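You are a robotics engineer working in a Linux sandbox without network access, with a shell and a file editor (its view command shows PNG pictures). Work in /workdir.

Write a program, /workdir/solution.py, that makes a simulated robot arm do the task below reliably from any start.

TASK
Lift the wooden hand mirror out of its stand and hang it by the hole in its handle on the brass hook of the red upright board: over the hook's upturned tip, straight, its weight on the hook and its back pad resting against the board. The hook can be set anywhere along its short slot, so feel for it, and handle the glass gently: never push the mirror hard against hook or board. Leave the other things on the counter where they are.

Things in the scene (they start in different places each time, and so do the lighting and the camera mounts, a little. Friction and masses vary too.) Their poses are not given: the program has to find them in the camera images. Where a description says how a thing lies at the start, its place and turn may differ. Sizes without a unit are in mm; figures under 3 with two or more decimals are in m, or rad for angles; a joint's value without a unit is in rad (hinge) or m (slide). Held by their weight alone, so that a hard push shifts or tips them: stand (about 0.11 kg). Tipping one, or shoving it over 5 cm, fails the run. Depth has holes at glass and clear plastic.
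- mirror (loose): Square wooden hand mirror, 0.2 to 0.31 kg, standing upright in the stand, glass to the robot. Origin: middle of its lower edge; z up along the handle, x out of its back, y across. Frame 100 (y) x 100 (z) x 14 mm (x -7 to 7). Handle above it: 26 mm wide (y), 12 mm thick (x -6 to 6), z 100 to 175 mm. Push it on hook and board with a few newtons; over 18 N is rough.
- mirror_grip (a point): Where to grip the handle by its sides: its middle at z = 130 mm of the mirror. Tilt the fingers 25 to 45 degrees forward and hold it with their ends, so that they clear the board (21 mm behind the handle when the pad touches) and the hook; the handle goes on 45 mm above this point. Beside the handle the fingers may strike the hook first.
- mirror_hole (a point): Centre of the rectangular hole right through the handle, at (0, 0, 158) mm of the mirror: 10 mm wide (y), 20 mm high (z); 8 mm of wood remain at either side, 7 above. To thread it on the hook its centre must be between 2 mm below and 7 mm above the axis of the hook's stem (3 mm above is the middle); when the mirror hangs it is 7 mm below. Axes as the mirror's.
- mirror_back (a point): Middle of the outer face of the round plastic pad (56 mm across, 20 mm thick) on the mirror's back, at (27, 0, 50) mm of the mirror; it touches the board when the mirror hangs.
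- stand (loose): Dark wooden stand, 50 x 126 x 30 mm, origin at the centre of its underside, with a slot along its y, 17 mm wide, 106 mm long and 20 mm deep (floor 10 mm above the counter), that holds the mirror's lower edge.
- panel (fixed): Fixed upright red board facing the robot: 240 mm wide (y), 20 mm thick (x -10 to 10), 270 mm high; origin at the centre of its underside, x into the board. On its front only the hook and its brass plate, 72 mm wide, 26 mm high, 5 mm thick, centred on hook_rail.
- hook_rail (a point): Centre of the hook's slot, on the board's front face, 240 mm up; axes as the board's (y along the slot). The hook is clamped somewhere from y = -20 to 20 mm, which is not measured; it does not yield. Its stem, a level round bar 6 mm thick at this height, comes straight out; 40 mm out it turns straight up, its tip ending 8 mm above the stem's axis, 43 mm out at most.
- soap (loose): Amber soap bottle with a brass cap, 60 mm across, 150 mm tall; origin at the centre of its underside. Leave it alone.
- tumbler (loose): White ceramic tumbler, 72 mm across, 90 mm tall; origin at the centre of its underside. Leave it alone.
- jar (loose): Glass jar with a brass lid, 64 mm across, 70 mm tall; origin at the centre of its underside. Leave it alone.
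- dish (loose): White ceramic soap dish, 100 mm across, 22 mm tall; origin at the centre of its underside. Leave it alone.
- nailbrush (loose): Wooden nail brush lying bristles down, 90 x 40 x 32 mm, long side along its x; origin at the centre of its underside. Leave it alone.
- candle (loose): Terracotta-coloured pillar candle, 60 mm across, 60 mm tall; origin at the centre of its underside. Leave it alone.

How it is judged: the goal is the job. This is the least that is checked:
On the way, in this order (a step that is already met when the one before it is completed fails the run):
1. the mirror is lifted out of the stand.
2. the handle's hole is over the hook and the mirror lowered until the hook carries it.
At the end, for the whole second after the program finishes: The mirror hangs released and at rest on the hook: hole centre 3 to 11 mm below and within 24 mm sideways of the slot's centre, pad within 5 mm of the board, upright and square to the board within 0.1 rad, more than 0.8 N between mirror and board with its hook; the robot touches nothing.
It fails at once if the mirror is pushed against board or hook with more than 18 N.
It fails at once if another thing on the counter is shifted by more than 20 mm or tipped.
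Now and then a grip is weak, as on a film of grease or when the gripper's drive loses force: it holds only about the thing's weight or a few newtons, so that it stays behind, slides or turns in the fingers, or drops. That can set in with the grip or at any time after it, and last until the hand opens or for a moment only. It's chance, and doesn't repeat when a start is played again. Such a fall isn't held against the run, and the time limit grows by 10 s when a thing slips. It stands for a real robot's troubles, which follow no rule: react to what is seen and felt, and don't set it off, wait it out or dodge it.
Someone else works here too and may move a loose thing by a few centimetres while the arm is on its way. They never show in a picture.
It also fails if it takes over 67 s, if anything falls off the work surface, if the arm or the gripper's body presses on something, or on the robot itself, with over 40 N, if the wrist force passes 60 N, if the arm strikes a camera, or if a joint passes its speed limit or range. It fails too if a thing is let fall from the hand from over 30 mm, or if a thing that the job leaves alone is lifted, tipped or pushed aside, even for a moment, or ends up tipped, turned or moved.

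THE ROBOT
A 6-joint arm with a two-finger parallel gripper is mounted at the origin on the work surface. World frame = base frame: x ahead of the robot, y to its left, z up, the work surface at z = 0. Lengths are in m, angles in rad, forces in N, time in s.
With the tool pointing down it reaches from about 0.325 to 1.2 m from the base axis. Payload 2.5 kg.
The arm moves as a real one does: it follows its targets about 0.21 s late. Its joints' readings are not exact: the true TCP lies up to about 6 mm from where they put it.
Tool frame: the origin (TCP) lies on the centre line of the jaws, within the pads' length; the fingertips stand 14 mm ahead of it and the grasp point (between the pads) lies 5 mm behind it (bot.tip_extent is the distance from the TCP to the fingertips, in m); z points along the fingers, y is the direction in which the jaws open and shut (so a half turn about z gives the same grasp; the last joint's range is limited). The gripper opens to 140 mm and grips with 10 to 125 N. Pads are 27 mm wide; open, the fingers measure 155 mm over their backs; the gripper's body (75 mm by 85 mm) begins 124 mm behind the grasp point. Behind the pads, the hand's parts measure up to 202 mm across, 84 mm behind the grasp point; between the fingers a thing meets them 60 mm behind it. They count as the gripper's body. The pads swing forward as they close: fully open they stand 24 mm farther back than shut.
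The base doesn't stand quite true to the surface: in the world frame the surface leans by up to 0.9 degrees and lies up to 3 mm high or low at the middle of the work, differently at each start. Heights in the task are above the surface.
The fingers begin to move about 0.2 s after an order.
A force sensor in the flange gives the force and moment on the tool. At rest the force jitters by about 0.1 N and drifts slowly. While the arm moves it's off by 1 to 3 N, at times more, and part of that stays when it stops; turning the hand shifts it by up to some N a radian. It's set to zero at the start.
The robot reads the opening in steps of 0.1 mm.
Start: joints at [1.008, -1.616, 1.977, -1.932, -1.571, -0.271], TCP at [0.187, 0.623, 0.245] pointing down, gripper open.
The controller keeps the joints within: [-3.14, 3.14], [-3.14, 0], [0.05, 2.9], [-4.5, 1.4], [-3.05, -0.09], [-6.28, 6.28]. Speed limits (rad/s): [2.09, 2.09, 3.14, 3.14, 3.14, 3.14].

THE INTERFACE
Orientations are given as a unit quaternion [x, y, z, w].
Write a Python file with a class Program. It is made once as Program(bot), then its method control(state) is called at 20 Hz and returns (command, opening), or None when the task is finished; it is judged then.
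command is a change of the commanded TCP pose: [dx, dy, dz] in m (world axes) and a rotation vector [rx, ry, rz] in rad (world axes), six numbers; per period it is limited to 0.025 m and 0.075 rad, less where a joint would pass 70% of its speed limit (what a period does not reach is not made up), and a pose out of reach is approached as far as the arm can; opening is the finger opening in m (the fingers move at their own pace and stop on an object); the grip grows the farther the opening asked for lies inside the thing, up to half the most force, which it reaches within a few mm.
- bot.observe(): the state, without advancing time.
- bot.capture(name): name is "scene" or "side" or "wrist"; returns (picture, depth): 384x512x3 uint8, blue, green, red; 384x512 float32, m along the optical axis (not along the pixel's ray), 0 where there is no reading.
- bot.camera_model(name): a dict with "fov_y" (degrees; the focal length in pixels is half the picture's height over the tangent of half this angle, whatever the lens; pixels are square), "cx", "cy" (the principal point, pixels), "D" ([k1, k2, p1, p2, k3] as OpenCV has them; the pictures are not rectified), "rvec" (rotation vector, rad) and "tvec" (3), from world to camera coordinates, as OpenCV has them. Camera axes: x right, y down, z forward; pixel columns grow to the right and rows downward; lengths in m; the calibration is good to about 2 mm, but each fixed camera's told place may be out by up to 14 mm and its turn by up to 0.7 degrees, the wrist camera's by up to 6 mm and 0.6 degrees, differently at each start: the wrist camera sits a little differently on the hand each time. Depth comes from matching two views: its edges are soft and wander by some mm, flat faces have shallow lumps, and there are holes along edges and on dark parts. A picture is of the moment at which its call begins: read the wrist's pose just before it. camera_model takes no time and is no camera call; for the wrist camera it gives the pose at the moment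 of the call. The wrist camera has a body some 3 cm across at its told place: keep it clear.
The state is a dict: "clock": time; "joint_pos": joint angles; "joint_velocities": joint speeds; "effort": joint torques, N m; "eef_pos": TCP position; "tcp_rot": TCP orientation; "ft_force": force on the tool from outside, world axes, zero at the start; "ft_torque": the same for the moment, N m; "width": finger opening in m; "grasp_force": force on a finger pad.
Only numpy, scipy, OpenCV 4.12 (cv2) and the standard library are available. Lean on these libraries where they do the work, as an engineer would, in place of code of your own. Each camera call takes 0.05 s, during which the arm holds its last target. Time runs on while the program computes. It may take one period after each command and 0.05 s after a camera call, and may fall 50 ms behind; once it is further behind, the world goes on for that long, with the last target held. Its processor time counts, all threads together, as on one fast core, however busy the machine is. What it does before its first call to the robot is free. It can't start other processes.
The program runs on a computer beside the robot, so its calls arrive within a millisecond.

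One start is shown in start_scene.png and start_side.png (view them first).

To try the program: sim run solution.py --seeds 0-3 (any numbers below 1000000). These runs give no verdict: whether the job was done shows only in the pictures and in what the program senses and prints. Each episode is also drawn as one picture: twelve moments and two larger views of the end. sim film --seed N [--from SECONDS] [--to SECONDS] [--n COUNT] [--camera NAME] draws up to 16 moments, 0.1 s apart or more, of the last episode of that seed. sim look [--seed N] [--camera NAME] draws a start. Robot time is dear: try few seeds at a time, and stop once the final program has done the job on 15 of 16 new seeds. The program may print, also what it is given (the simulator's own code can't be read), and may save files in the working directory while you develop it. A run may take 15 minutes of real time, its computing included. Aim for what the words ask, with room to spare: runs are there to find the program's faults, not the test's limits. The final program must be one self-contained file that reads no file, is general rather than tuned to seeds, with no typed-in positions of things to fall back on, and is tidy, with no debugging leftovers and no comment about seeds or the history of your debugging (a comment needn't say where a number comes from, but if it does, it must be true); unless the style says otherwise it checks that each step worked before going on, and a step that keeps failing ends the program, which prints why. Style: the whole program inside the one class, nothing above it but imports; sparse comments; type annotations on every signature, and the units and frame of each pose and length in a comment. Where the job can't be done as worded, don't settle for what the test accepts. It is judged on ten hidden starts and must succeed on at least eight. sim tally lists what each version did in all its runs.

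View /workdir/start_scene.png

View /workdir/start_side.png

```bash
cd /workdir; ls -la; sim --help; sim run --help; sim look --help; sim film --help; nproc; python3 -c "import cv2,scipy,sys;print(sys.version)"
```

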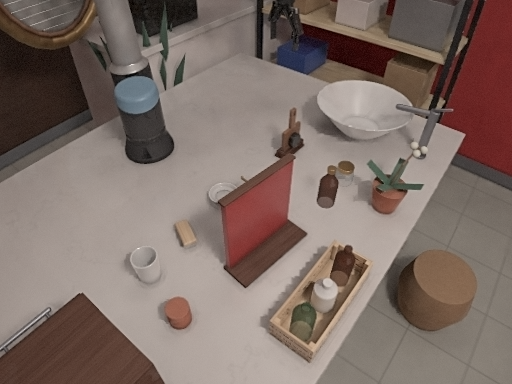

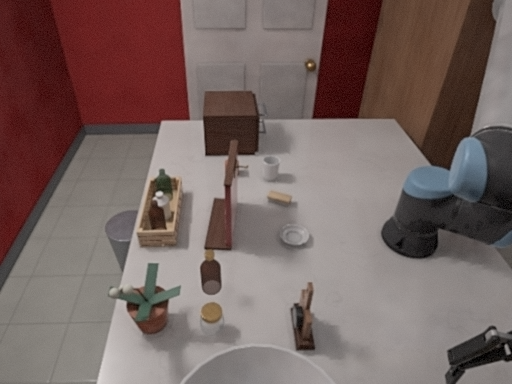

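```text
total 536
drwxr-xr-x  3 agent agent   4096 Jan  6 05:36 .
drwxr-xr-x 23 root  root    4096 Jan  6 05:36 ..
drwxr-xr-x  2 agent agent   4096 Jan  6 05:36 pics
-rw-r--r--  1 agent agent 269304 Jan  1  1970 start_scene.png
-rw-r--r--  1 agent agent 262929 Jan  1  1970 start_side.png
usage: sim [-h] {run,look,film,tally} ...

positional arguments:
  {run,look,film,tally}

options:
  -h, --help            show this help message and exit
usage: sim run [-h] [--seeds SEEDS] [--film] program

positional arguments:
  program

options:
  -h, --help     show this help message and exit
  --seeds SEEDS
  --film
usage: sim look [-h] [--seed SEED] [--camera CAMERA]

options:
  -h, --help       show this help message and exit
  --seed SEED
  --camera CAMERA
usage: sim film [-h] [--seed SEED] [--from START] [--to STOP] [--n N]
                [--camera CAMERA]

options:
  -h, --help       show this help message and exit
  --seed SEED
  --from START
  --to STOP
  --n N
  --camera CAMERA
4
3.13.15 (main, Aug  5 2026, 12:25:43) [GCC 15.3.0]
```

```bash
cd /workdir; mkdir -p d; cat > grab.py <<'E'
import numpy as np, pickle, time, os
class Program:
    def __init__(s, bot):
        s.bot=bot
        out={'state':bot.observe(),'tip':bot.tip_extent}
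        for n in ['scene','side','wrist']:
            out[n]=(bot.camera_model(n),)+tuple(bot.capture(n))
        print(out['state'],[out[n][0] for n in ['scene','side','wrist']], [a for a in dir(bot) if a[0]!='_'])
        f='d/start_%d.pkl'%(abs(out['scene'][0]['tvec'][0])*1e7)
        print(f)
        pickle.dump(out,open(f,'wb'))
    def control(s,st): return None
E
time sim run grab.py --seeds 0-7; ls d pics
```

```text
seed 0: ran (1.45 s)
  peaks (forces smoothed over 0.04 s; joint_speed as a share of its limit): {'wrist_N': 0.03, 'joint_speed': 0.0}
  printed:
    {'clock': 0.0, 'joint_pos': array([ 1.00799877, -1.61630046,  1.97740217, -1.93189955, -1.57079914,
           -0.27100306]), 'joint_velocities': array([ 0.00056045, -0.00016019, -0.00065972, -0.00084985, -0.00041468,
           -0.00022968]), 'effort': array([ 4.01658669e-02, -4.07979296e+01, -4.46234818e+01, -4.25199342e+00,
           -5.36502243e-03,  2.76929749e-03]), 'eef_pos': array([0.18699802, 0.62253366, 0.24521243]), 'tcp_rot': array([8.02393707e-01, 5.96795056e-01, 1.21330658e-06, 1.04121610e-06]), 'ft_force': array([0., 0., 0.]), 'ft_torque': array([-3.76679504e-05, -5.30000096e-04,  3.20602570e-04]), 'grasp_force': 0.0, 'width': 0.13999999999999999} [{'fov_y': 55.81889230004755, 'cx': 253.2524363334923, 'cy': 187.4498383232148, 'D': array([-0.10418993,  0.        ,  0.        ,  0.        ,  0.        ]), 'rvec': array([ 2.23472087,  0.75892063, -0.31435483]), 'tvec': array([-0.42406827, -0.13527007,  1.40164251])}, {'fov_y': 54.64232964671582, 'cx': 249.32575539051695, 'cy': 192.92980268963004, 'D': array([-0.0537271,  0.       ,  0.       ,  0.       ,  0.       ]), 'rvec': array([ 0.06859026,  2.80060581, -1.31570696]), 'tvec': array([0.56635581, 0.12974799, 1.2411936 ])}, {'fov_y': 68.64067179771928, 'cx': 257.559411506262, 'cy': 188.16645867021714, 'D': array([-0.01201734,  0.        ,  0.        ,  0.        ,  0.        ]), 'rvec': array([-2.89464965,  0.42670459,  0.04558503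]), 'tvec': array([-0.01814137,  0.60657745,  0.60018075])}] ['Unreachable', 'camera_model', 'capture', 'observe', 'tip_extent']
    d/start_4240682.pkl
seed 1: ran (1.45 s)
  peaks (forces smoothed over 0.04 s; joint_speed as a share of its limit): {'wrist_N': 0.03, 'joint_speed': 0.0}
  printed:
    {'clock': 0.0, 'joint_pos': array([ 1.00800022, -1.61629904,  1.97740014, -1.93190091, -1.57079875,
           -0.27099934]), 'joint_velocities': array([-0.00011503,  0.00021871, -0.00056227, -0.00027067,  0.00127241,
            0.00104202]), 'effort': array([-6.63145641e-01, -3.96658565e+01, -4.48646850e+01, -4.28383951e+00,
           -1.05056892e-02,  6.87200944e-03]), 'eef_pos': array([0.18699789, 0.62253542, 0.24521303]), 'tcp_rot': array([8.02394389e-01, 5.96794140e-01, 2.05922313e-06, 5.01444682e-07]), 'ft_force': array([0., 0., 0.]), 'ft_torque': array([0.006143  , 0.0040951 , 0.00231475]), 'grasp_force': 0.0, 'width': 0.13999999999999999} [{'fov_y': 55.81889230004755, 'cx': 253.2524363334923, 'cy': 187.4498383232148, 'D': array([-0.10418993,  0.        ,  0.        ,  0.        ,  0.        ]), 'rvec': array([ 2.20579243,  0.73107664, -0.32717651]), 'tvec': array([-0.4379788 , -0.1269473 ,  1.38494899])}, {'fov_y': 54.64232964671582, 'cx': 249.32575539051695, 'cy': 192.92980268963004, 'D': array([-0.0537271,  0.       ,  0.       ,  0.       ,  0.       ]), 'rvec': array([ 0.13373451,  2.80048365, -1.32881375]), 'tvec': array([0.56633575, 0.10318414, 1.2661251 ])}, {'fov_y': 68.64067179771928, 'cx': 257.559411506262, 'cy': 188.16645867021714, 'D': array([-0.01201734,  0.        ,  0.        ,  0.        ,  0.        ]), 'rvec': array([-2.89464962,  0.42670486,  0.045585  ]), 'tvec': array([-0.01814168,  0.60657799,  0.6001785 ])}] ['Unreachable', 'camera_model', 'capture', 'observe', 'tip_extent']
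    d/start_4379788.pkl
seed 2: ran (1.45 s)
  peaks (forces smoothed over 0.04 s; joint_speed as a share of its limit): {'wrist_N': 0.03, 'joint_speed': 0.0}
  printed:
    {'clock': 0.0, 'joint_pos': array([ 1.00800226, -1.61629905,  1.9774011 , -1.93189973, -1.57080041,
           -0.27099815]), 'joint_velocities': array([-0.00022629, -0.00035758,  0.00056718,  0.00031271,  0.00054757,
           -0.00071315]), 'effort': array([ 2.03627530e-01, -4.10800881e+01, -4.45623556e+01, -4.24357843e+00,
           -1.65360878e-03, -5.23150750e-03]), 'eef_pos': array([0.18699661, 0.6225347 , 0.24521227]), 'tcp_rot': array([8.02394135e-01, 5.96794481e-01, 1.36411360e-06, 1.66154422e-06]), 'ft_force': array([0., 0., 0.]), 'ft_torque': array([-9.43020578e-05,  8.92444051e-04,  6.72986215e-04]), 'grasp_force': 0.0, 'width': 0.13999999999999999} [{'fov_y': 55.81889230004755, 'cx': 253.2524363334923, 'cy': 187.4498383232148, 'D': array([-0.10418993,  0.        ,  0.        ,  0.        ,  0.        ]), 'rvec': array([ 2.23868491,  0.76352267, -0.33011211]), 'tvec': array([-0.42396372, -0.15601431,  1.38928887])}, {'fov_y': 54.64232964671582, 'cx': 249.32575539051695, 'cy': 192.92980268963004, 'D': array([-0.0537271,  0.       ,  0.       ,  0.       ,  0.       ]), 'rvec': array([ 0.07122335,  2.83744837, -1.3058827 ]), 'tvec': array([0.59456842, 0.11738316, 1.26759002])}, {'fov_y': 68.64067179771928, 'cx': 257.559411506262, 'cy': 188.16645867021714, 'D': array([-0.01201734,  0.        ,  0.        ,  0.        ,  0.        ]), 'rvec': array([-2.89464969,  0.42670474,  0.04558504]), 'tvec': array([-0.01814291,  0.6065813 ,  0.60017712])}] ['Unreachable', 'camera_model', 'capture', 'observe', 'tip_extent']
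    d/start_4239637.pkl
seed 3: ran (1.45 s)
  peaks (forces smoothed over 0.04 s; joint_speed as a share of its limit): {'wrist_N': 0.02, 'joint_speed': 0.0}
  printed:
    {'clock': 0.0, 'joint_pos': array([ 1.00800074, -1.61629924,  1.97739954, -1.93189974, -1.57079671,
           -0.27100028]), 'joint_velocities': array([-4.52612385e-04,  6.08606100e-04, -5.24325221e-05,  4.18847743e-04,
           -5.71522310e-04, -8.20409256e-04]), 'effort': array([ 7.87322339e-01, -4.11968402e+01, -4.45378027e+01, -4.23209540e+00,
            3.40081569e-02, -8.99418744e-04]), 'eef_pos': array([0.18699693, 0.62253582, 0.24521341]), 'tcp_rot': array([ 8.02393952e-01,  5.96794726e-01,  1.52460583e-06, -3.84206053e-07]), 'ft_force': array([0., 0., 0.]), 'ft_torque': array([-0.00483604,  0.00075746,  0.00368664]), 'grasp_force': 0.0, 'width': 0.13999999999999999} [{'fov_y': 55.81889230004755, 'cx': 253.2524363334923, 'cy': 187.4498383232148, 'D': array([-0.10418993,  0.        ,  0.        ,  0.        ,  0.        ]), 'rvec': array([ 2.24656888,  0.77923053, -0.30975857]), 'tvec': array([-0.42055741, -0.17710113,  1.39079418])}, {'fov_y': 54.64232964671582, 'cx': 249.32575539051695, 'cy': 192.92980268963004, 'D': array([-0.0537271,  0.       ,  0.       ,  0.       ,  0.       ]), 'rvec': array([ 0.0970808 ,  2.79691307, -1.38383097]), 'tvec': array([0.55574538, 0.13957807, 1.24982876])}, {'fov_y': 68.64067179771928, 'cx': 257.559411506262, 'cy': 188.16645867021714, 'D': array([-0.01201734,  0.        ,  0.        ,  0.        ,  0.        ]), 'rvec': array([-2.89464966,  0.42670471,  0.04558489]), 'tvec': array([-0.01814189,  0.60657865,  0.60017954])}] ['Unreachable', 'camera_model', 'capture', 'observe', 'tip_extent']
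    d/start_4205574.pkl
seed 4: ran (1.45 s)
  peaks (forces smoothed over 0.04 s; joint_speed as a share of its limit): {'wrist_N': 0.02, 'joint_speed': 0.0}
  printed:
    {'clock': 0.0, 'joint_pos': array([ 1.00800068, -1.61629904,  1.97740062, -1.93189855, -1.57079835,
           -0.27100032]), 'joint_velocities': array([-0.00033802,  0.00018673,  0.00018679, -0.00063504,  0.00037498,
            0.0001523 ]), 'effort': array([-4.93009153e-01, -3.97116573e+01, -4.48639884e+01, -4.28110886e+00,
           -1.48586200e-02, -4.02857312e-03]), 'eef_pos': array([0.18699692, 0.62253467, 0.24521243]), 'tcp_rot': array([8.02393958e-01, 5.96794719e-01, 6.65735201e-07, 8.27375039e-07]), 'ft_force': array([0., 0., 0.]), 'ft_torque': array([ 0.00085788, -0.00160451,  0.00750834]), 'grasp_force': 0.0, 'width': 0.13999999999999999} [{'fov_y': 55.81889230004755, 'cx': 253.2524363334923, 'cy': 187.4498383232148, 'D': array([-0.10418993,  0.        ,  0.        ,  0.        ,  0.        ]), 'rvec': array([ 2.21741228,  0.76943403, -0.36357191]), 'tvec': array([-0.40986398, -0.10770504,  1.40424579])}, {'fov_y': 54.64232964671582, 'cx': 249.32575539051695, 'cy': 192.92980268963004, 'D': array([-0.0537271,  0.       ,  0.       ,  0.       ,  0.       ]), 'rvec': array([ 0.14290575,  2.7839993 , -1.30344847]), 'tvec': array([0.54767046, 0.12415095, 1.27155199])}, {'fov_y': 68.64067179771928, 'cx': 257.559411506262, 'cy': 188.16645867021714, 'D': array([-0.01201734,  0.        ,  0.        ,  0.        ,  0.        ]), 'rvec': array([-2.89464976,  0.42670488,  0.04558486]), 'tvec': array([-0.0181414 ,  0.60657719,  0.60017812])}] ['Unreachable', 'camera_model', 'capture', 'observe', 'tip_extent']
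    d/start_4098639.pkl
seed 5: ran (1.45 s)
  peaks (forces smoothed over 0.04 s; joint_speed as a share of its limit): {'wrist_N': 0.03, 'joint_speed': 0.0}
  printed:
    {'clock': 0.0, 'joint_pos': array([ 1.00800099, -1.61630062,  1.97740031, -1.93190208, -1.57079814,
           -0.27100217]), 'joint_velocities': array([ 1.82209375e-04,  9.69018210e-04, -7.31817964e-04, -7.39666319e-04,
           -1.38254064e-04, -8.07592053e-05]), 'effort': array([ 7.12015461e-02, -4.11394307e+01, -4.45593982e+01, -4.23573880e+00,
           -1.88230725e-02,  3.38061598e-03]), 'eef_pos': array([0.18699735, 0.62253586, 0.24521405]), 'tcp_rot': array([ 8.02393313e-01,  5.96795586e-01,  3.15299840e-06, -2.47225458e-07]), 'ft_force': array([0., 0., 0.]), 'ft_torque': array([-0.00722596, -0.00254145, -0.00061648]), 'grasp_force': 0.0, 'width': 0.13999999999999999} [{'fov_y': 55.81889230004755, 'cx': 253.2524363334923, 'cy': 187.4498383232148, 'D': array([-0.10418993,  0.        ,  0.        ,  0.        ,  0.        ]), 'rvec': array([ 2.22006024,  0.76064343, -0.30507995]), 'tvec': array([-0.434761  , -0.15027576,  1.39426259])}, {'fov_y': 54.64232964671582, 'cx': 249.32575539051695, 'cy': 192.92980268963004, 'D': array([-0.0537271,  0.       ,  0.       ,  0.       ,  0.       ]), 'rvec': array([ 0.12602   ,  2.82599176, -1.33121699]), 'tvec': array([0.56640076, 0.12176414, 1.25299866])}, {'fov_y': 68.64067179771928, 'cx': 257.559411506262, 'cy': 188.16645867021714, 'D': array([-0.01201734,  0.        ,  0.        ,  0.        ,  0.        ]), 'rvec': array([-2.89464966,  0.42670467,  0.04558494]), 'tvec': array([-0.01814278,  0.60658106,  0.60017856])}] ['Unreachable', 'camera_model', 'capture', 'observe', 'tip_extent']
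    d/start_4347610.pkl
seed 6: ran (1.45 s)
  peaks (forces smoothed over 0.04 s; joint_speed as a share of its limit): {'wrist_N': 0.03, 'joint_speed': 0.0}
  printed:
    {'clock': 0.0, 'joint_pos': array([ 1.0079987 , -1.61630084,  1.97740016, -1.93190043, -1.57080095,
           -0.27099841]), 'joint_velocities': array([-0.00056351,  0.0008789 ,  0.00073007, -0.00116166,  0.00060229,
            0.00035039]), 'effort': array([-5.49901590e-01, -3.99874625e+01, -4.48024464e+01, -4.26614726e+00,
           -1.14098140e-02,  3.16831376e-03]), 'eef_pos': array([0.18699933, 0.62253448, 0.24521409]), 'tcp_rot': array([8.02395117e-01, 5.96793160e-01, 3.06466231e-06, 1.29329686e-06]), 'ft_force': array([0., 0., 0.]), 'ft_torque': array([ 0.00089375, -0.00483573,  0.00333441]), 'grasp_force': 0.0, 'width': 0.13999999999999999} [{'fov_y': 55.81889230004755, 'cx': 253.2524363334923, 'cy': 187.4498383232148, 'D': array([-0.10418993,  0.        ,  0.        ,  0.        ,  0.        ]), 'rvec': array([ 2.2276434 ,  0.75131423, -0.32398339]), 'tvec': array([-0.43388254, -0.12795895,  1.39940972])}, {'fov_y': 54.64232964671582, 'cx': 249.32575539051695, 'cy': 192.92980268963004, 'D': array([-0.0537271,  0.       ,  0.       ,  0.       ,  0.       ]), 'rvec': array([ 0.09824892,  2.77573033, -1.34016641]), 'tvec': array([0.55040773, 0.15067972, 1.26739899])}, {'fov_y': 68.64067179771928, 'cx': 257.559411506262, 'cy': 188.16645867021714, 'D': array([-0.01201734,  0.        ,  0.        ,  0.        ,  0.        ]), 'rvec': array([-2.89464994,  0.42670445,  0.04558492]), 'tvec': array([-0.01814178,  0.60657817,  0.60017876])}] ['Unreachable', 'camera_model', 'capture', 'observe', 'tip_extent']
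    d/start_4338825.pkl
seed 7: ran (1.45 s)
  peaks (forces smoothed over 0.04 s; joint_speed as a share of its limit): {'wrist_N': 0.03, 'joint_speed': 0.0}
  printed:
    {'clock': 0.0, 'joint_pos': array([ 1.00799913, -1.61629895,  1.97739997, -1.93190272, -1.57079855,
           -0.27100155]), 'joint_velocities': array([-0.00023746,  0.00013357, -0.00021483,  0.00022077,  0.00089359,
           -0.00113135]), 'effort': array([ 4.42196053e-01, -4.13823056e+01, -4.45015232e+01, -4.21800556e+00,
           -6.85572043e-04, -9.97985759e-03]), 'eef_pos': array([0.18699891, 0.62253587, 0.2452133 ]), 'tcp_rot': array([8.02394053e-01, 5.96794590e-01, 2.90673557e-06, 7.18208810e-08]), 'ft_force': array([0., 0., 0.]), 'ft_torque': array([ 0.00569854, -0.00198627, -0.00526148]), 'grasp_force': 0.0, 'width': 0.13999999999999999} [{'fov_y': 55.81889230004755, 'cx': 253.2524363334923, 'cy': 187.4498383232148, 'D': array([-0.10418993,  0.        ,  0.        ,  0.        ,  0.        ]), 'rvec': array([ 2.23527199,  0.69797704, -0.31891722]), 'tvec': array([-0.43616467, -0.12607871,  1.36719559])}, {'fov_y': 54.64232964671582, 'cx': 249.32575539051695, 'cy': 192.92980268963004, 'D': array([-0.0537271,  0.       ,  0.       ,  0.       ,  0.       ]), 'rvec': array([ 0.14484715,  2.8503689 , -1.28441493]), 'tvec': array([0.55897581, 0.08030205, 1.25273091])}, {'fov_y': 68.64067179771928, 'cx': 257.559411506262, 'cy': 188.16645867021714, 'D': array([-0.01201734,  0.        ,  0.        ,  0.        ,  0.        ]), 'rvec': array([-2.89464967,  0.42670472,  0.04558497]), 'tvec': array([-0.01814157,  0.60657725,  0.60017628])}] ['Unreachable', 'camera_model', 'capture', 'observe', 'tip_extent']
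    d/start_4361646.pkl
8 run
d:
start_4098639.pkl
start_4205574.pkl
start_4239637.pkl
start_4240682.pkl
start_4338825.pkl
start_4347610.pkl
start_4361646.pkl
start_4379788.pkl

pics:

real	0m10.987s
user	0m0.029s
sys	0m0.016s
```

```bash
cd /workdir; cat > u.py <<'E'
import numpy as np, cv2, pickle, glob, os
from scipy.spatial.transform import Rotation as R
np.set_printoptions(precision=4,suppress=True,linewidth=160)
def cloud(m,d):
    f=192/np.tan(np.radians(m['fov_y'])/2)
    K=np.array([[f,0,m['cx']],[0,f,m['cy']],[0,0,1]])
    uv=np.stack(np.meshgrid(np.arange(512.),np.arange(384.)),-1).reshape(-1,1,2)
    n=cv2.undistortPoints(uv,K,m['D']).reshape(384,512,2)
    p=np.dstack([n,np.ones((384,512))])*d[...,None]
    return (p-m['tvec'])@R.from_rotvec(m['rvec']).as_matrix()
def starts(): return [pickle.load(open(f,'rb')) for f in sorted(glob.glob('d/start_*'),key=os.path.getmtime)]
E
cat > a.py <<'E'
from u import *
S=starts()
for n in ['scene','side','wrist']:
    m=S[0][n][0];Rm=R.from_rotvec(m['rvec']).as_matrix();c=-Rm.T@m['tvec'];print(n,c)
st=S[0]['state'];Rt=R.from_quat(st['tcp_rot']).as_matrix()
print(Rt,Rt.T@(c-st['eef_pos']),Rt.T@Rm.T)
cv2.imwrite('a.png',np.vstack([np.hstack([S[i*4+j]['scene'][1] for j in range(4)]) for i in range(2)]+[np.hstack([S[i*4+j]['side'][1] for j in range(4)]) for i in range(2)]))
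T=[]
for s in S[:6]:
    im=np.zeros((700,550,3),np.uint8)
    P=[];C=[]
    for n in ['scene','side']:
        p=cloud(s[n][0],s[n][2]);ok=s[n][2]>0;P.append(p[ok]);C.append(s[n][1][ok])
    P=np.vstack(P);C=np.vstack(C);o=np.argsort(P[:,2]);P=P[o];C=C[o]
    u=(P[:,0]*500).astype(int);v=((0.8-P[:,1])*500).astype(int);ok=(u>=0)&(u<550)&(v>=0)&(v<700)&(P[:,2]>-.05)&(P[:,2]<.3)
    im[v[ok],u[ok]]=C[ok];T.append(im)
cv2.imwrite('b.png',np.vstack([np.hstack(T[:3]),np.hstack(T[3:])]))
s=S[0]
cv2.imwrite('c.png',np.vstack([np.hstack([s[n][1] for n in ['scene','side','wrist']]),np.hstack([cv2.applyColorMap(np.clip(s[n][2]*k,0,255).astype(np.uint8),cv2.COLORMAP_TURBO) for n,k in [('scene',140),('side',140),('wrist',400)]])]))
E
python3 a.py
```

View /workdir/a.png

View /workdir/b.png

View /workdir/c.png

```text
scene [ 1.0075 -0.6196  0.8623]
side [0.6043 0.8715 0.875 ]
wrist [0.2253 0.686  0.4551]
[[ 0.2877  0.9577  0.    ]
 [ 0.9577 -0.2877  0.    ]
 [ 0.      0.     -1.    ]] [ 0.0718  0.0184 -0.2099] [[-0.0008 -0.9764 -0.2158]
 [ 1.     -0.001   0.0005]
 [-0.0007 -0.2158  0.9764]]
```

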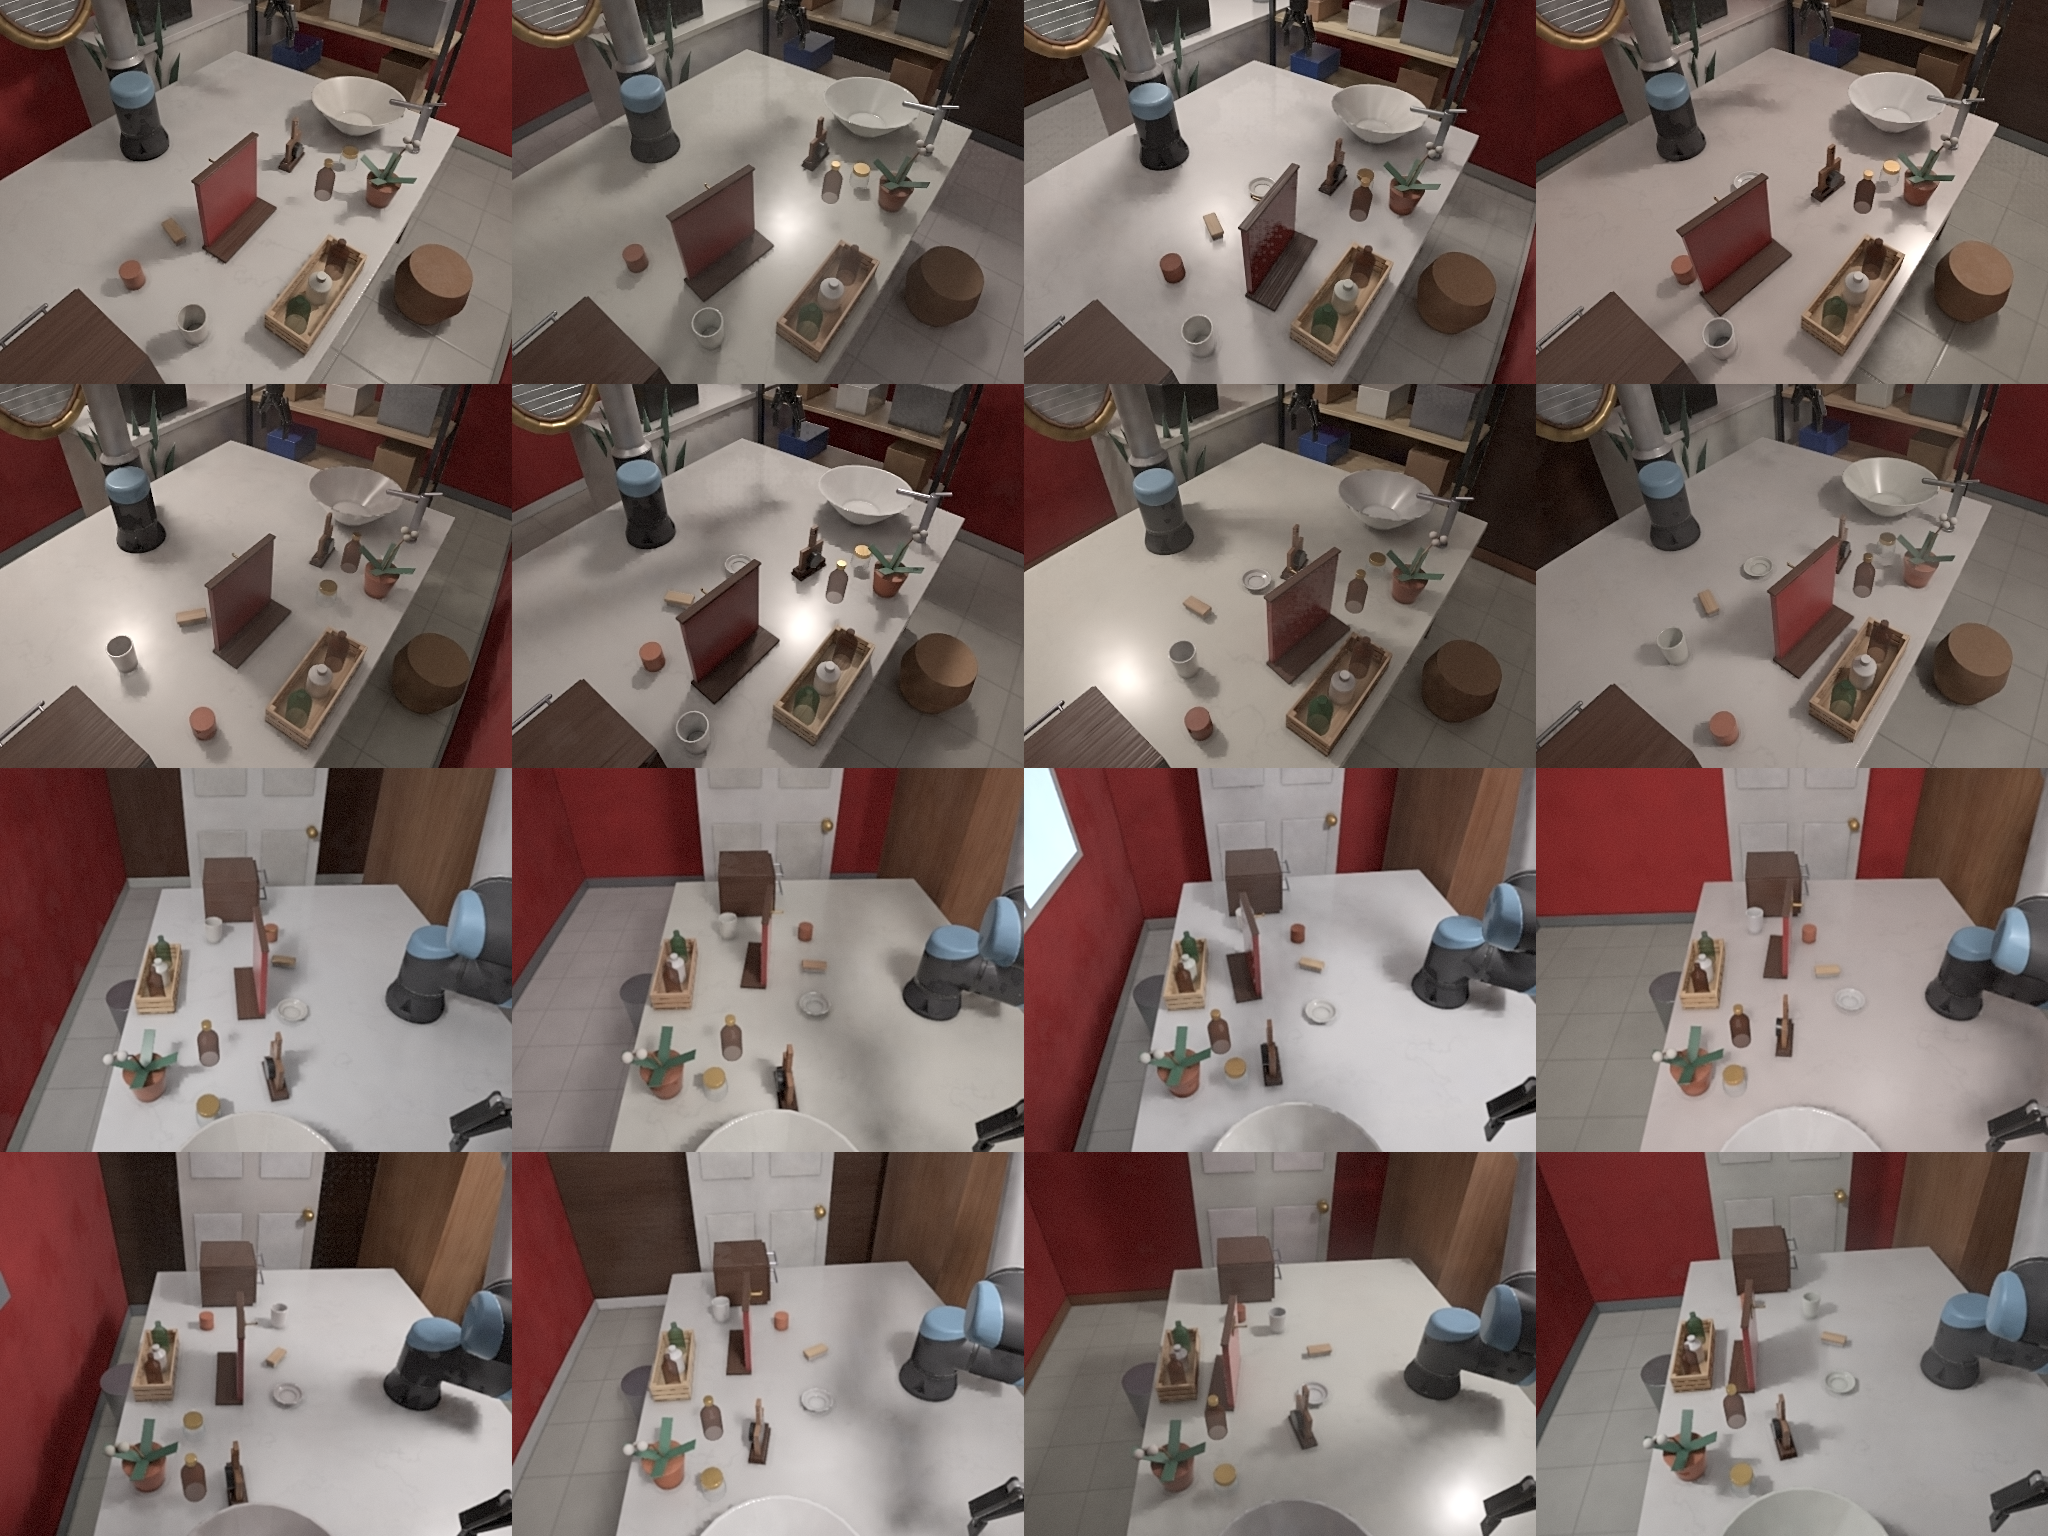

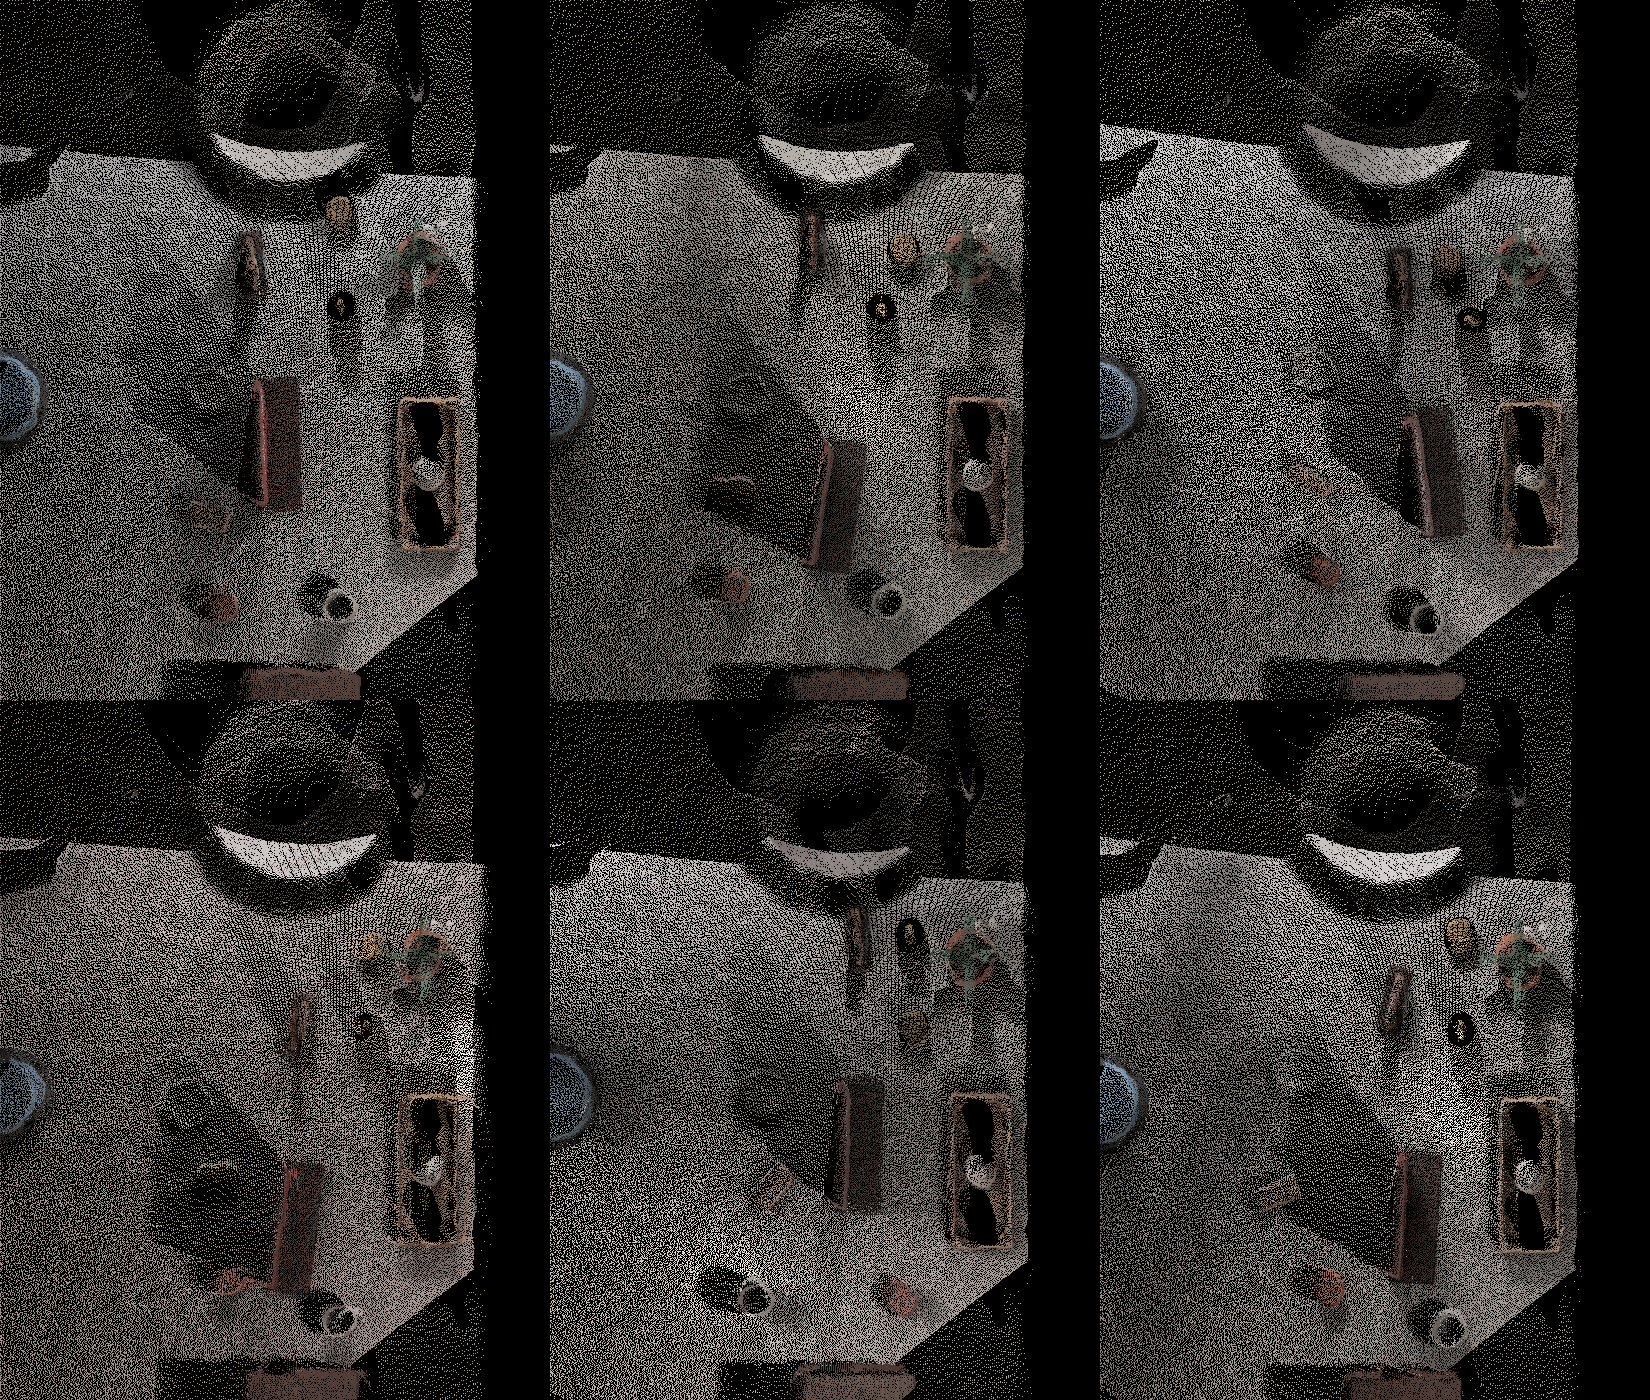

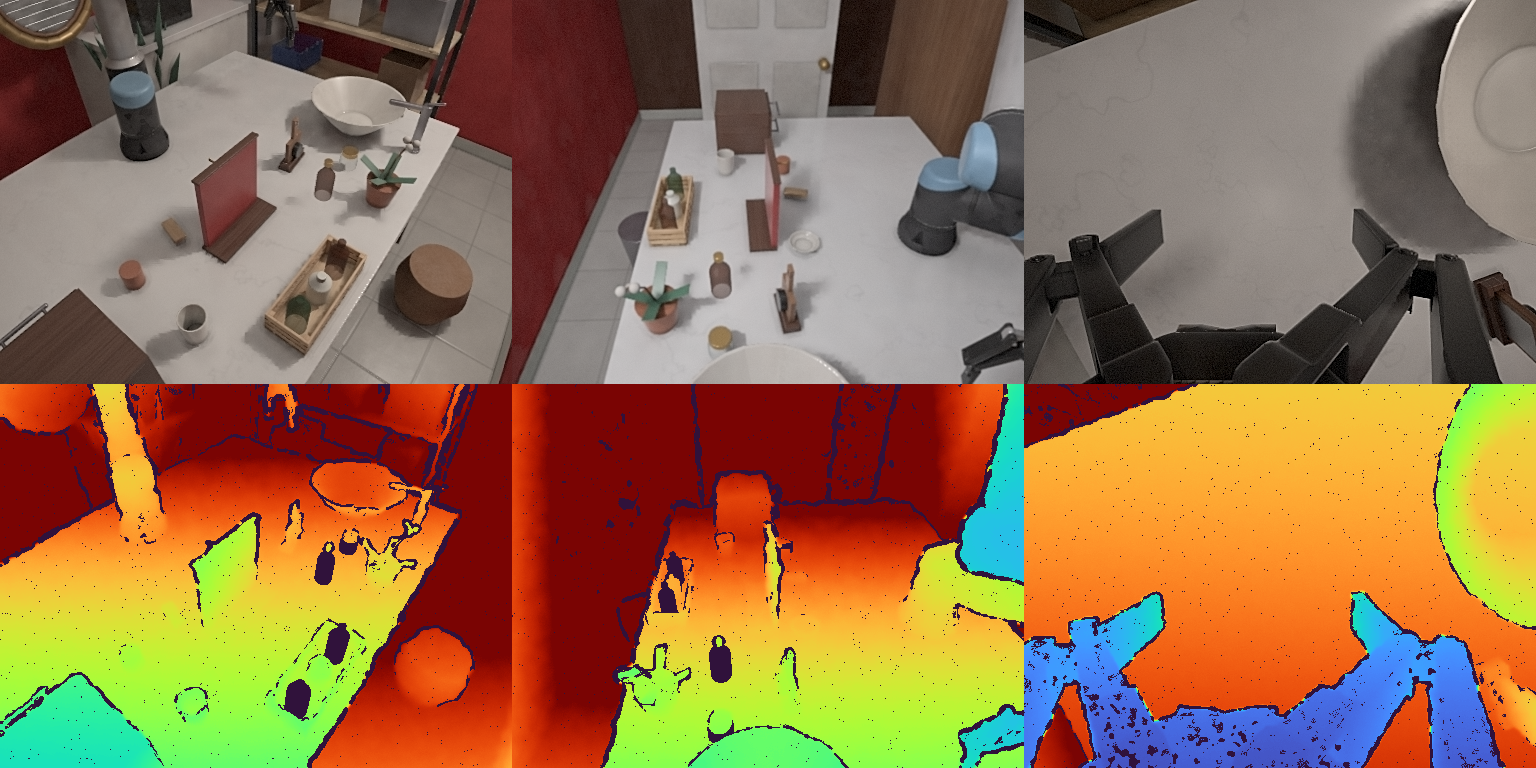

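```bash
cd /workdir; cat > kin.py <<'E'
from u import *
from scipy.optimize import least_squares
d=[0.1807,0,0,0.17415,0.11985,0.11655];a=[0,-0.6127,-0.57155,0,0,0];al=[np.pi/2,0,0,np.pi/2,-np.pi/2,0]
def fk(q,all=False):
    T=np.diag([-1.,-1,1,1]);L=[]
    for i in range(6):
        c,s=np.cos(q[i]),np.sin(q[i]);ca,sa=np.cos(al[i]),np.sin(al[i])
        T=T@np.array([[c,-s*ca,s*sa,a[i]*c],[s,c*ca,-c*sa,a[i]*s],[0,sa,ca,d[i]],[0,0,0,1]]);L.append(T[:3,3])
    return L if all else T
st=starts()[0]['state'];q0=st['joint_pos']
T=np.eye(4);T[:3,:3]=R.from_quat(st['tcp_rot']).as_matrix();T[:3,3]=st['eef_pos']
X=np.linalg.inv(fk(q0))@T
def ik(p,yaw,t):
    Rt=R.from_euler('z',yaw).as_matrix()@np.array([[np.cos(t),0,np.sin(t)],[0,-1,0],[np.sin(t),0,-np.cos(t)]])
    def f(q):
        T=fk(q)@X;return np.r_[T[:3,3]-p,R.from_matrix(T[:3,:3]@Rt.T).as_rotvec()*.3]
    r=least_squares(f,[np.arctan2(p[1],p[0])-.5,-1.9,2.3,-2.2,-1.57,-.5]);return r.x,r.cost
if __name__=='__main__':
    print(X)
    for t in [15,25,30,35,40]:
        for p,yaw in [((.42,-.08,.21),0.05),((.42,0,.21),0.2),((.40,0,.21),0.),((.42,-.2,.21),-0.2),((.46,.15,.2),0.25)]:
            q,c=ik(np.array(p),yaw,np.radians(t));print(t,p,yaw,q,round(c,6),fk(q,1)[3],fk(q,1)[4])
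    for s in starts():
        p=cloud(s['scene'][0],s['scene'][2]).reshape(-1,3);p=p[(p[:,2]>.2)&(p[:,2]<.26)&(p[:,0]>.3)&(p[:,0]<.8)&(abs(p[:,1]+.1)<.3)];print(p.mean(0))
E
python3 kin.py
```

```text
[[ 0.      1.     -0.      0.    ]
 [-1.      0.      0.      0.0004]
 [ 0.      0.      1.      0.2291]
 [ 0.      0.      0.      1.    ]]
15 (0.42, -0.08, 0.21) 0.05 [-0.7845 -2.236   2.4835 -1.9964 -1.3778 -0.8173] 0.0 [ 0.2476 -0.0011  0.5227] [ 0.331  -0.0844  0.5439]
15 (0.42, 0, 0.21) 0.2 [-0.603  -2.261   2.4925 -1.9863 -1.3835 -0.7857] 0.0 [0.2357 0.0492 0.522 ] [ 0.3327 -0.0177  0.5439]
15 (0.4, 0, 0.21) 0.0 [-0.5943 -2.3275  2.518  -1.9798 -1.4254 -0.5784] 0.0 [0.214  0.0656 0.518 ] [0.3109 0.     0.5439]
15 (0.42, -0.2, 0.21) -0.2 [-0.9781 -2.1265  2.4464 -2.0792 -1.3881 -0.7607] 0.0 [ 0.267  -0.0846  0.5215] [ 0.3327 -0.1823  0.5439]
15 (0.46, 0.15, 0.2) 0.25 [-0.1266 -2.0665  2.4516 -2.2    -1.4755 -0.3648] 0.0 [0.2583 0.1427 0.505 ] [0.3737 0.128  0.5339]
25 (0.42, -0.08, 0.21) 0.05 [-0.9571 -2.3934  2.5748 -1.9963 -1.2055 -0.9618] 0.0 [0.2075 0.0078 0.4944] [ 0.2745 -0.0872  0.5234]
25 (0.42, 0, 0.21) 0.2 [-0.7789 -2.4275  2.5834 -1.9812 -1.2125 -0.9325] 0.0 [0.1946 0.0526 0.4932] [ 0.2772 -0.0289  0.5234]
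25 (0.4, 0, 0.21) 0.0 [-0.7542 -2.5174  2.6119 -1.9929 -1.2772 -0.7053] 0.0 [0.1716 0.0777 0.4848] [0.2543 0.     0.5234]
25 (0.42, -0.2, 0.21) -0.2 [-1.1169 -2.2552  2.5475 -2.1395 -1.2287 -0.8688] 0.0 [ 0.2267 -0.0674  0.4907] [ 0.2772 -0.171   0.5234]
25 (0.46, 0.15, 0.2) 0.25 [-0.1969 -2.1761  2.5666 -2.3594 -1.3871 -0.4097] 0.0 [0.2105 0.1356 0.467 ] [0.3188 0.114  0.5134]
30 (0.42, -0.08, 0.21) 0.05 [-1.0667 -2.486   2.6161 -1.9489 -1.1048 -1.0575] 0.0 [0.1916 0.0132 0.4801] [ 0.2478 -0.0886  0.5095]
30 (0.42, 0, 0.21) 0.2 [-0.8936 -2.5277  2.6238 -1.9261 -1.1106 -1.0326] 0.0 [0.1784 0.0561 0.4788] [ 0.251  -0.0342  0.5095]
30 (0.4, 0, 0.21) 0.0 [-0.8714 -2.6406  2.6532 -1.9393 -1.1782 -0.7999] 0.0 [0.1552 0.086  0.4678] [0.2275 0.     0.5095]
30 (0.42, -0.2, 0.21) -0.2 [-1.2011 -2.3259  2.5969 -2.1437 -1.1362 -0.9339] 0.0 [ 0.2096 -0.059   0.4739] [ 0.251  -0.1657  0.5095]
30 (0.46, 0.15, 0.2) 0.25 [-0.2409 -2.2308  2.6251 -2.4361 -1.3328 -0.4336] 0.0 [0.1892 0.1329 0.4451] [0.2929 0.1074 0.4995]
35 (0.42, -0.08, 0.21) 0.05 [-1.1968 -2.5928  2.6506 -1.848  -0.9959 -1.1818] 0.0 [0.1796 0.019  0.4673] [ 0.2223 -0.0898  0.4933]
35 (0.42, 0, 0.21) 0.2 [-1.034  -2.6459  2.656  -1.8084 -0.9988 -1.1669] 0.0 [0.1663 0.0611 0.4663] [ 0.226  -0.0393  0.4933]
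35 (0.4, 0, 0.21) 0.0 [-1.0385 -2.8025  2.682  -1.7918 -1.0539 -0.9474] 0.0 [0.1448 0.0973 0.4532] [0.2021 0.     0.4933]
35 (0.42, -0.2, 0.21) -0.2 [-1.2968 -2.4042  2.6441 -2.12   -1.0352 -1.0113] 0.0 [ 0.1952 -0.0507  0.4569] [ 0.226  -0.1606  0.4933]
35 (0.46, 0.15, 0.2) 0.25 [-0.2926 -2.2866  2.6842 -2.5085 -1.2701 -0.4588] 0.0 [0.1698 0.1307 0.4217] [0.2682 0.1011 0.4833]
40 (0.42, -0.08, 0.21) 0.05 [-1.3537 -2.716   2.6726 -1.6661 -0.8843 -1.354 ] 0.0 [0.1729 0.0249 0.4585] [ 0.1984 -0.091   0.475 ]
40 (0.42, 0, 0.21) 0.2 [-1.2115 -2.7853  2.6717 -1.5894 -0.8832 -1.3641] 0.0 [0.1608 0.0672 0.4592] [ 0.2026 -0.044   0.475 ]
40 (0.4, 0, 0.21) 0.0 [-1.7828 -3.1886  2.5429 -0.7503 -0.8913 -1.8447] 0.0 [0.203  0.1154 0.4959] [0.1781 0.     0.475 ]
40 (0.42, -0.2, 0.21) -0.2 [-1.4054 -2.4939  2.6872 -2.0554 -0.9269 -1.1076] 0.0 [ 0.1837 -0.0426  0.4406] [ 0.2026 -0.1559  0.475 ]
40 (0.46, 0.15, 0.2) 0.25 [-0.3538 -2.3453  2.7437 -2.5737 -1.1972 -0.486 ] 0.0 [0.1525 0.1293 0.3969] [0.245  0.0952 0.465 ]
[ 0.522  -0.1041  0.2335]
[ 0.5427 -0.2237  0.2315]
[ 0.6505 -0.1728  0.2342]
[ 0.5584 -0.2725  0.2338]
[ 0.5929 -0.1136  0.2315]
[ 0.6037 -0.2529  0.2318]
[ 0.677  -0.0844  0.2316]
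[ 0.6562 -0.111   0.231 ]
```

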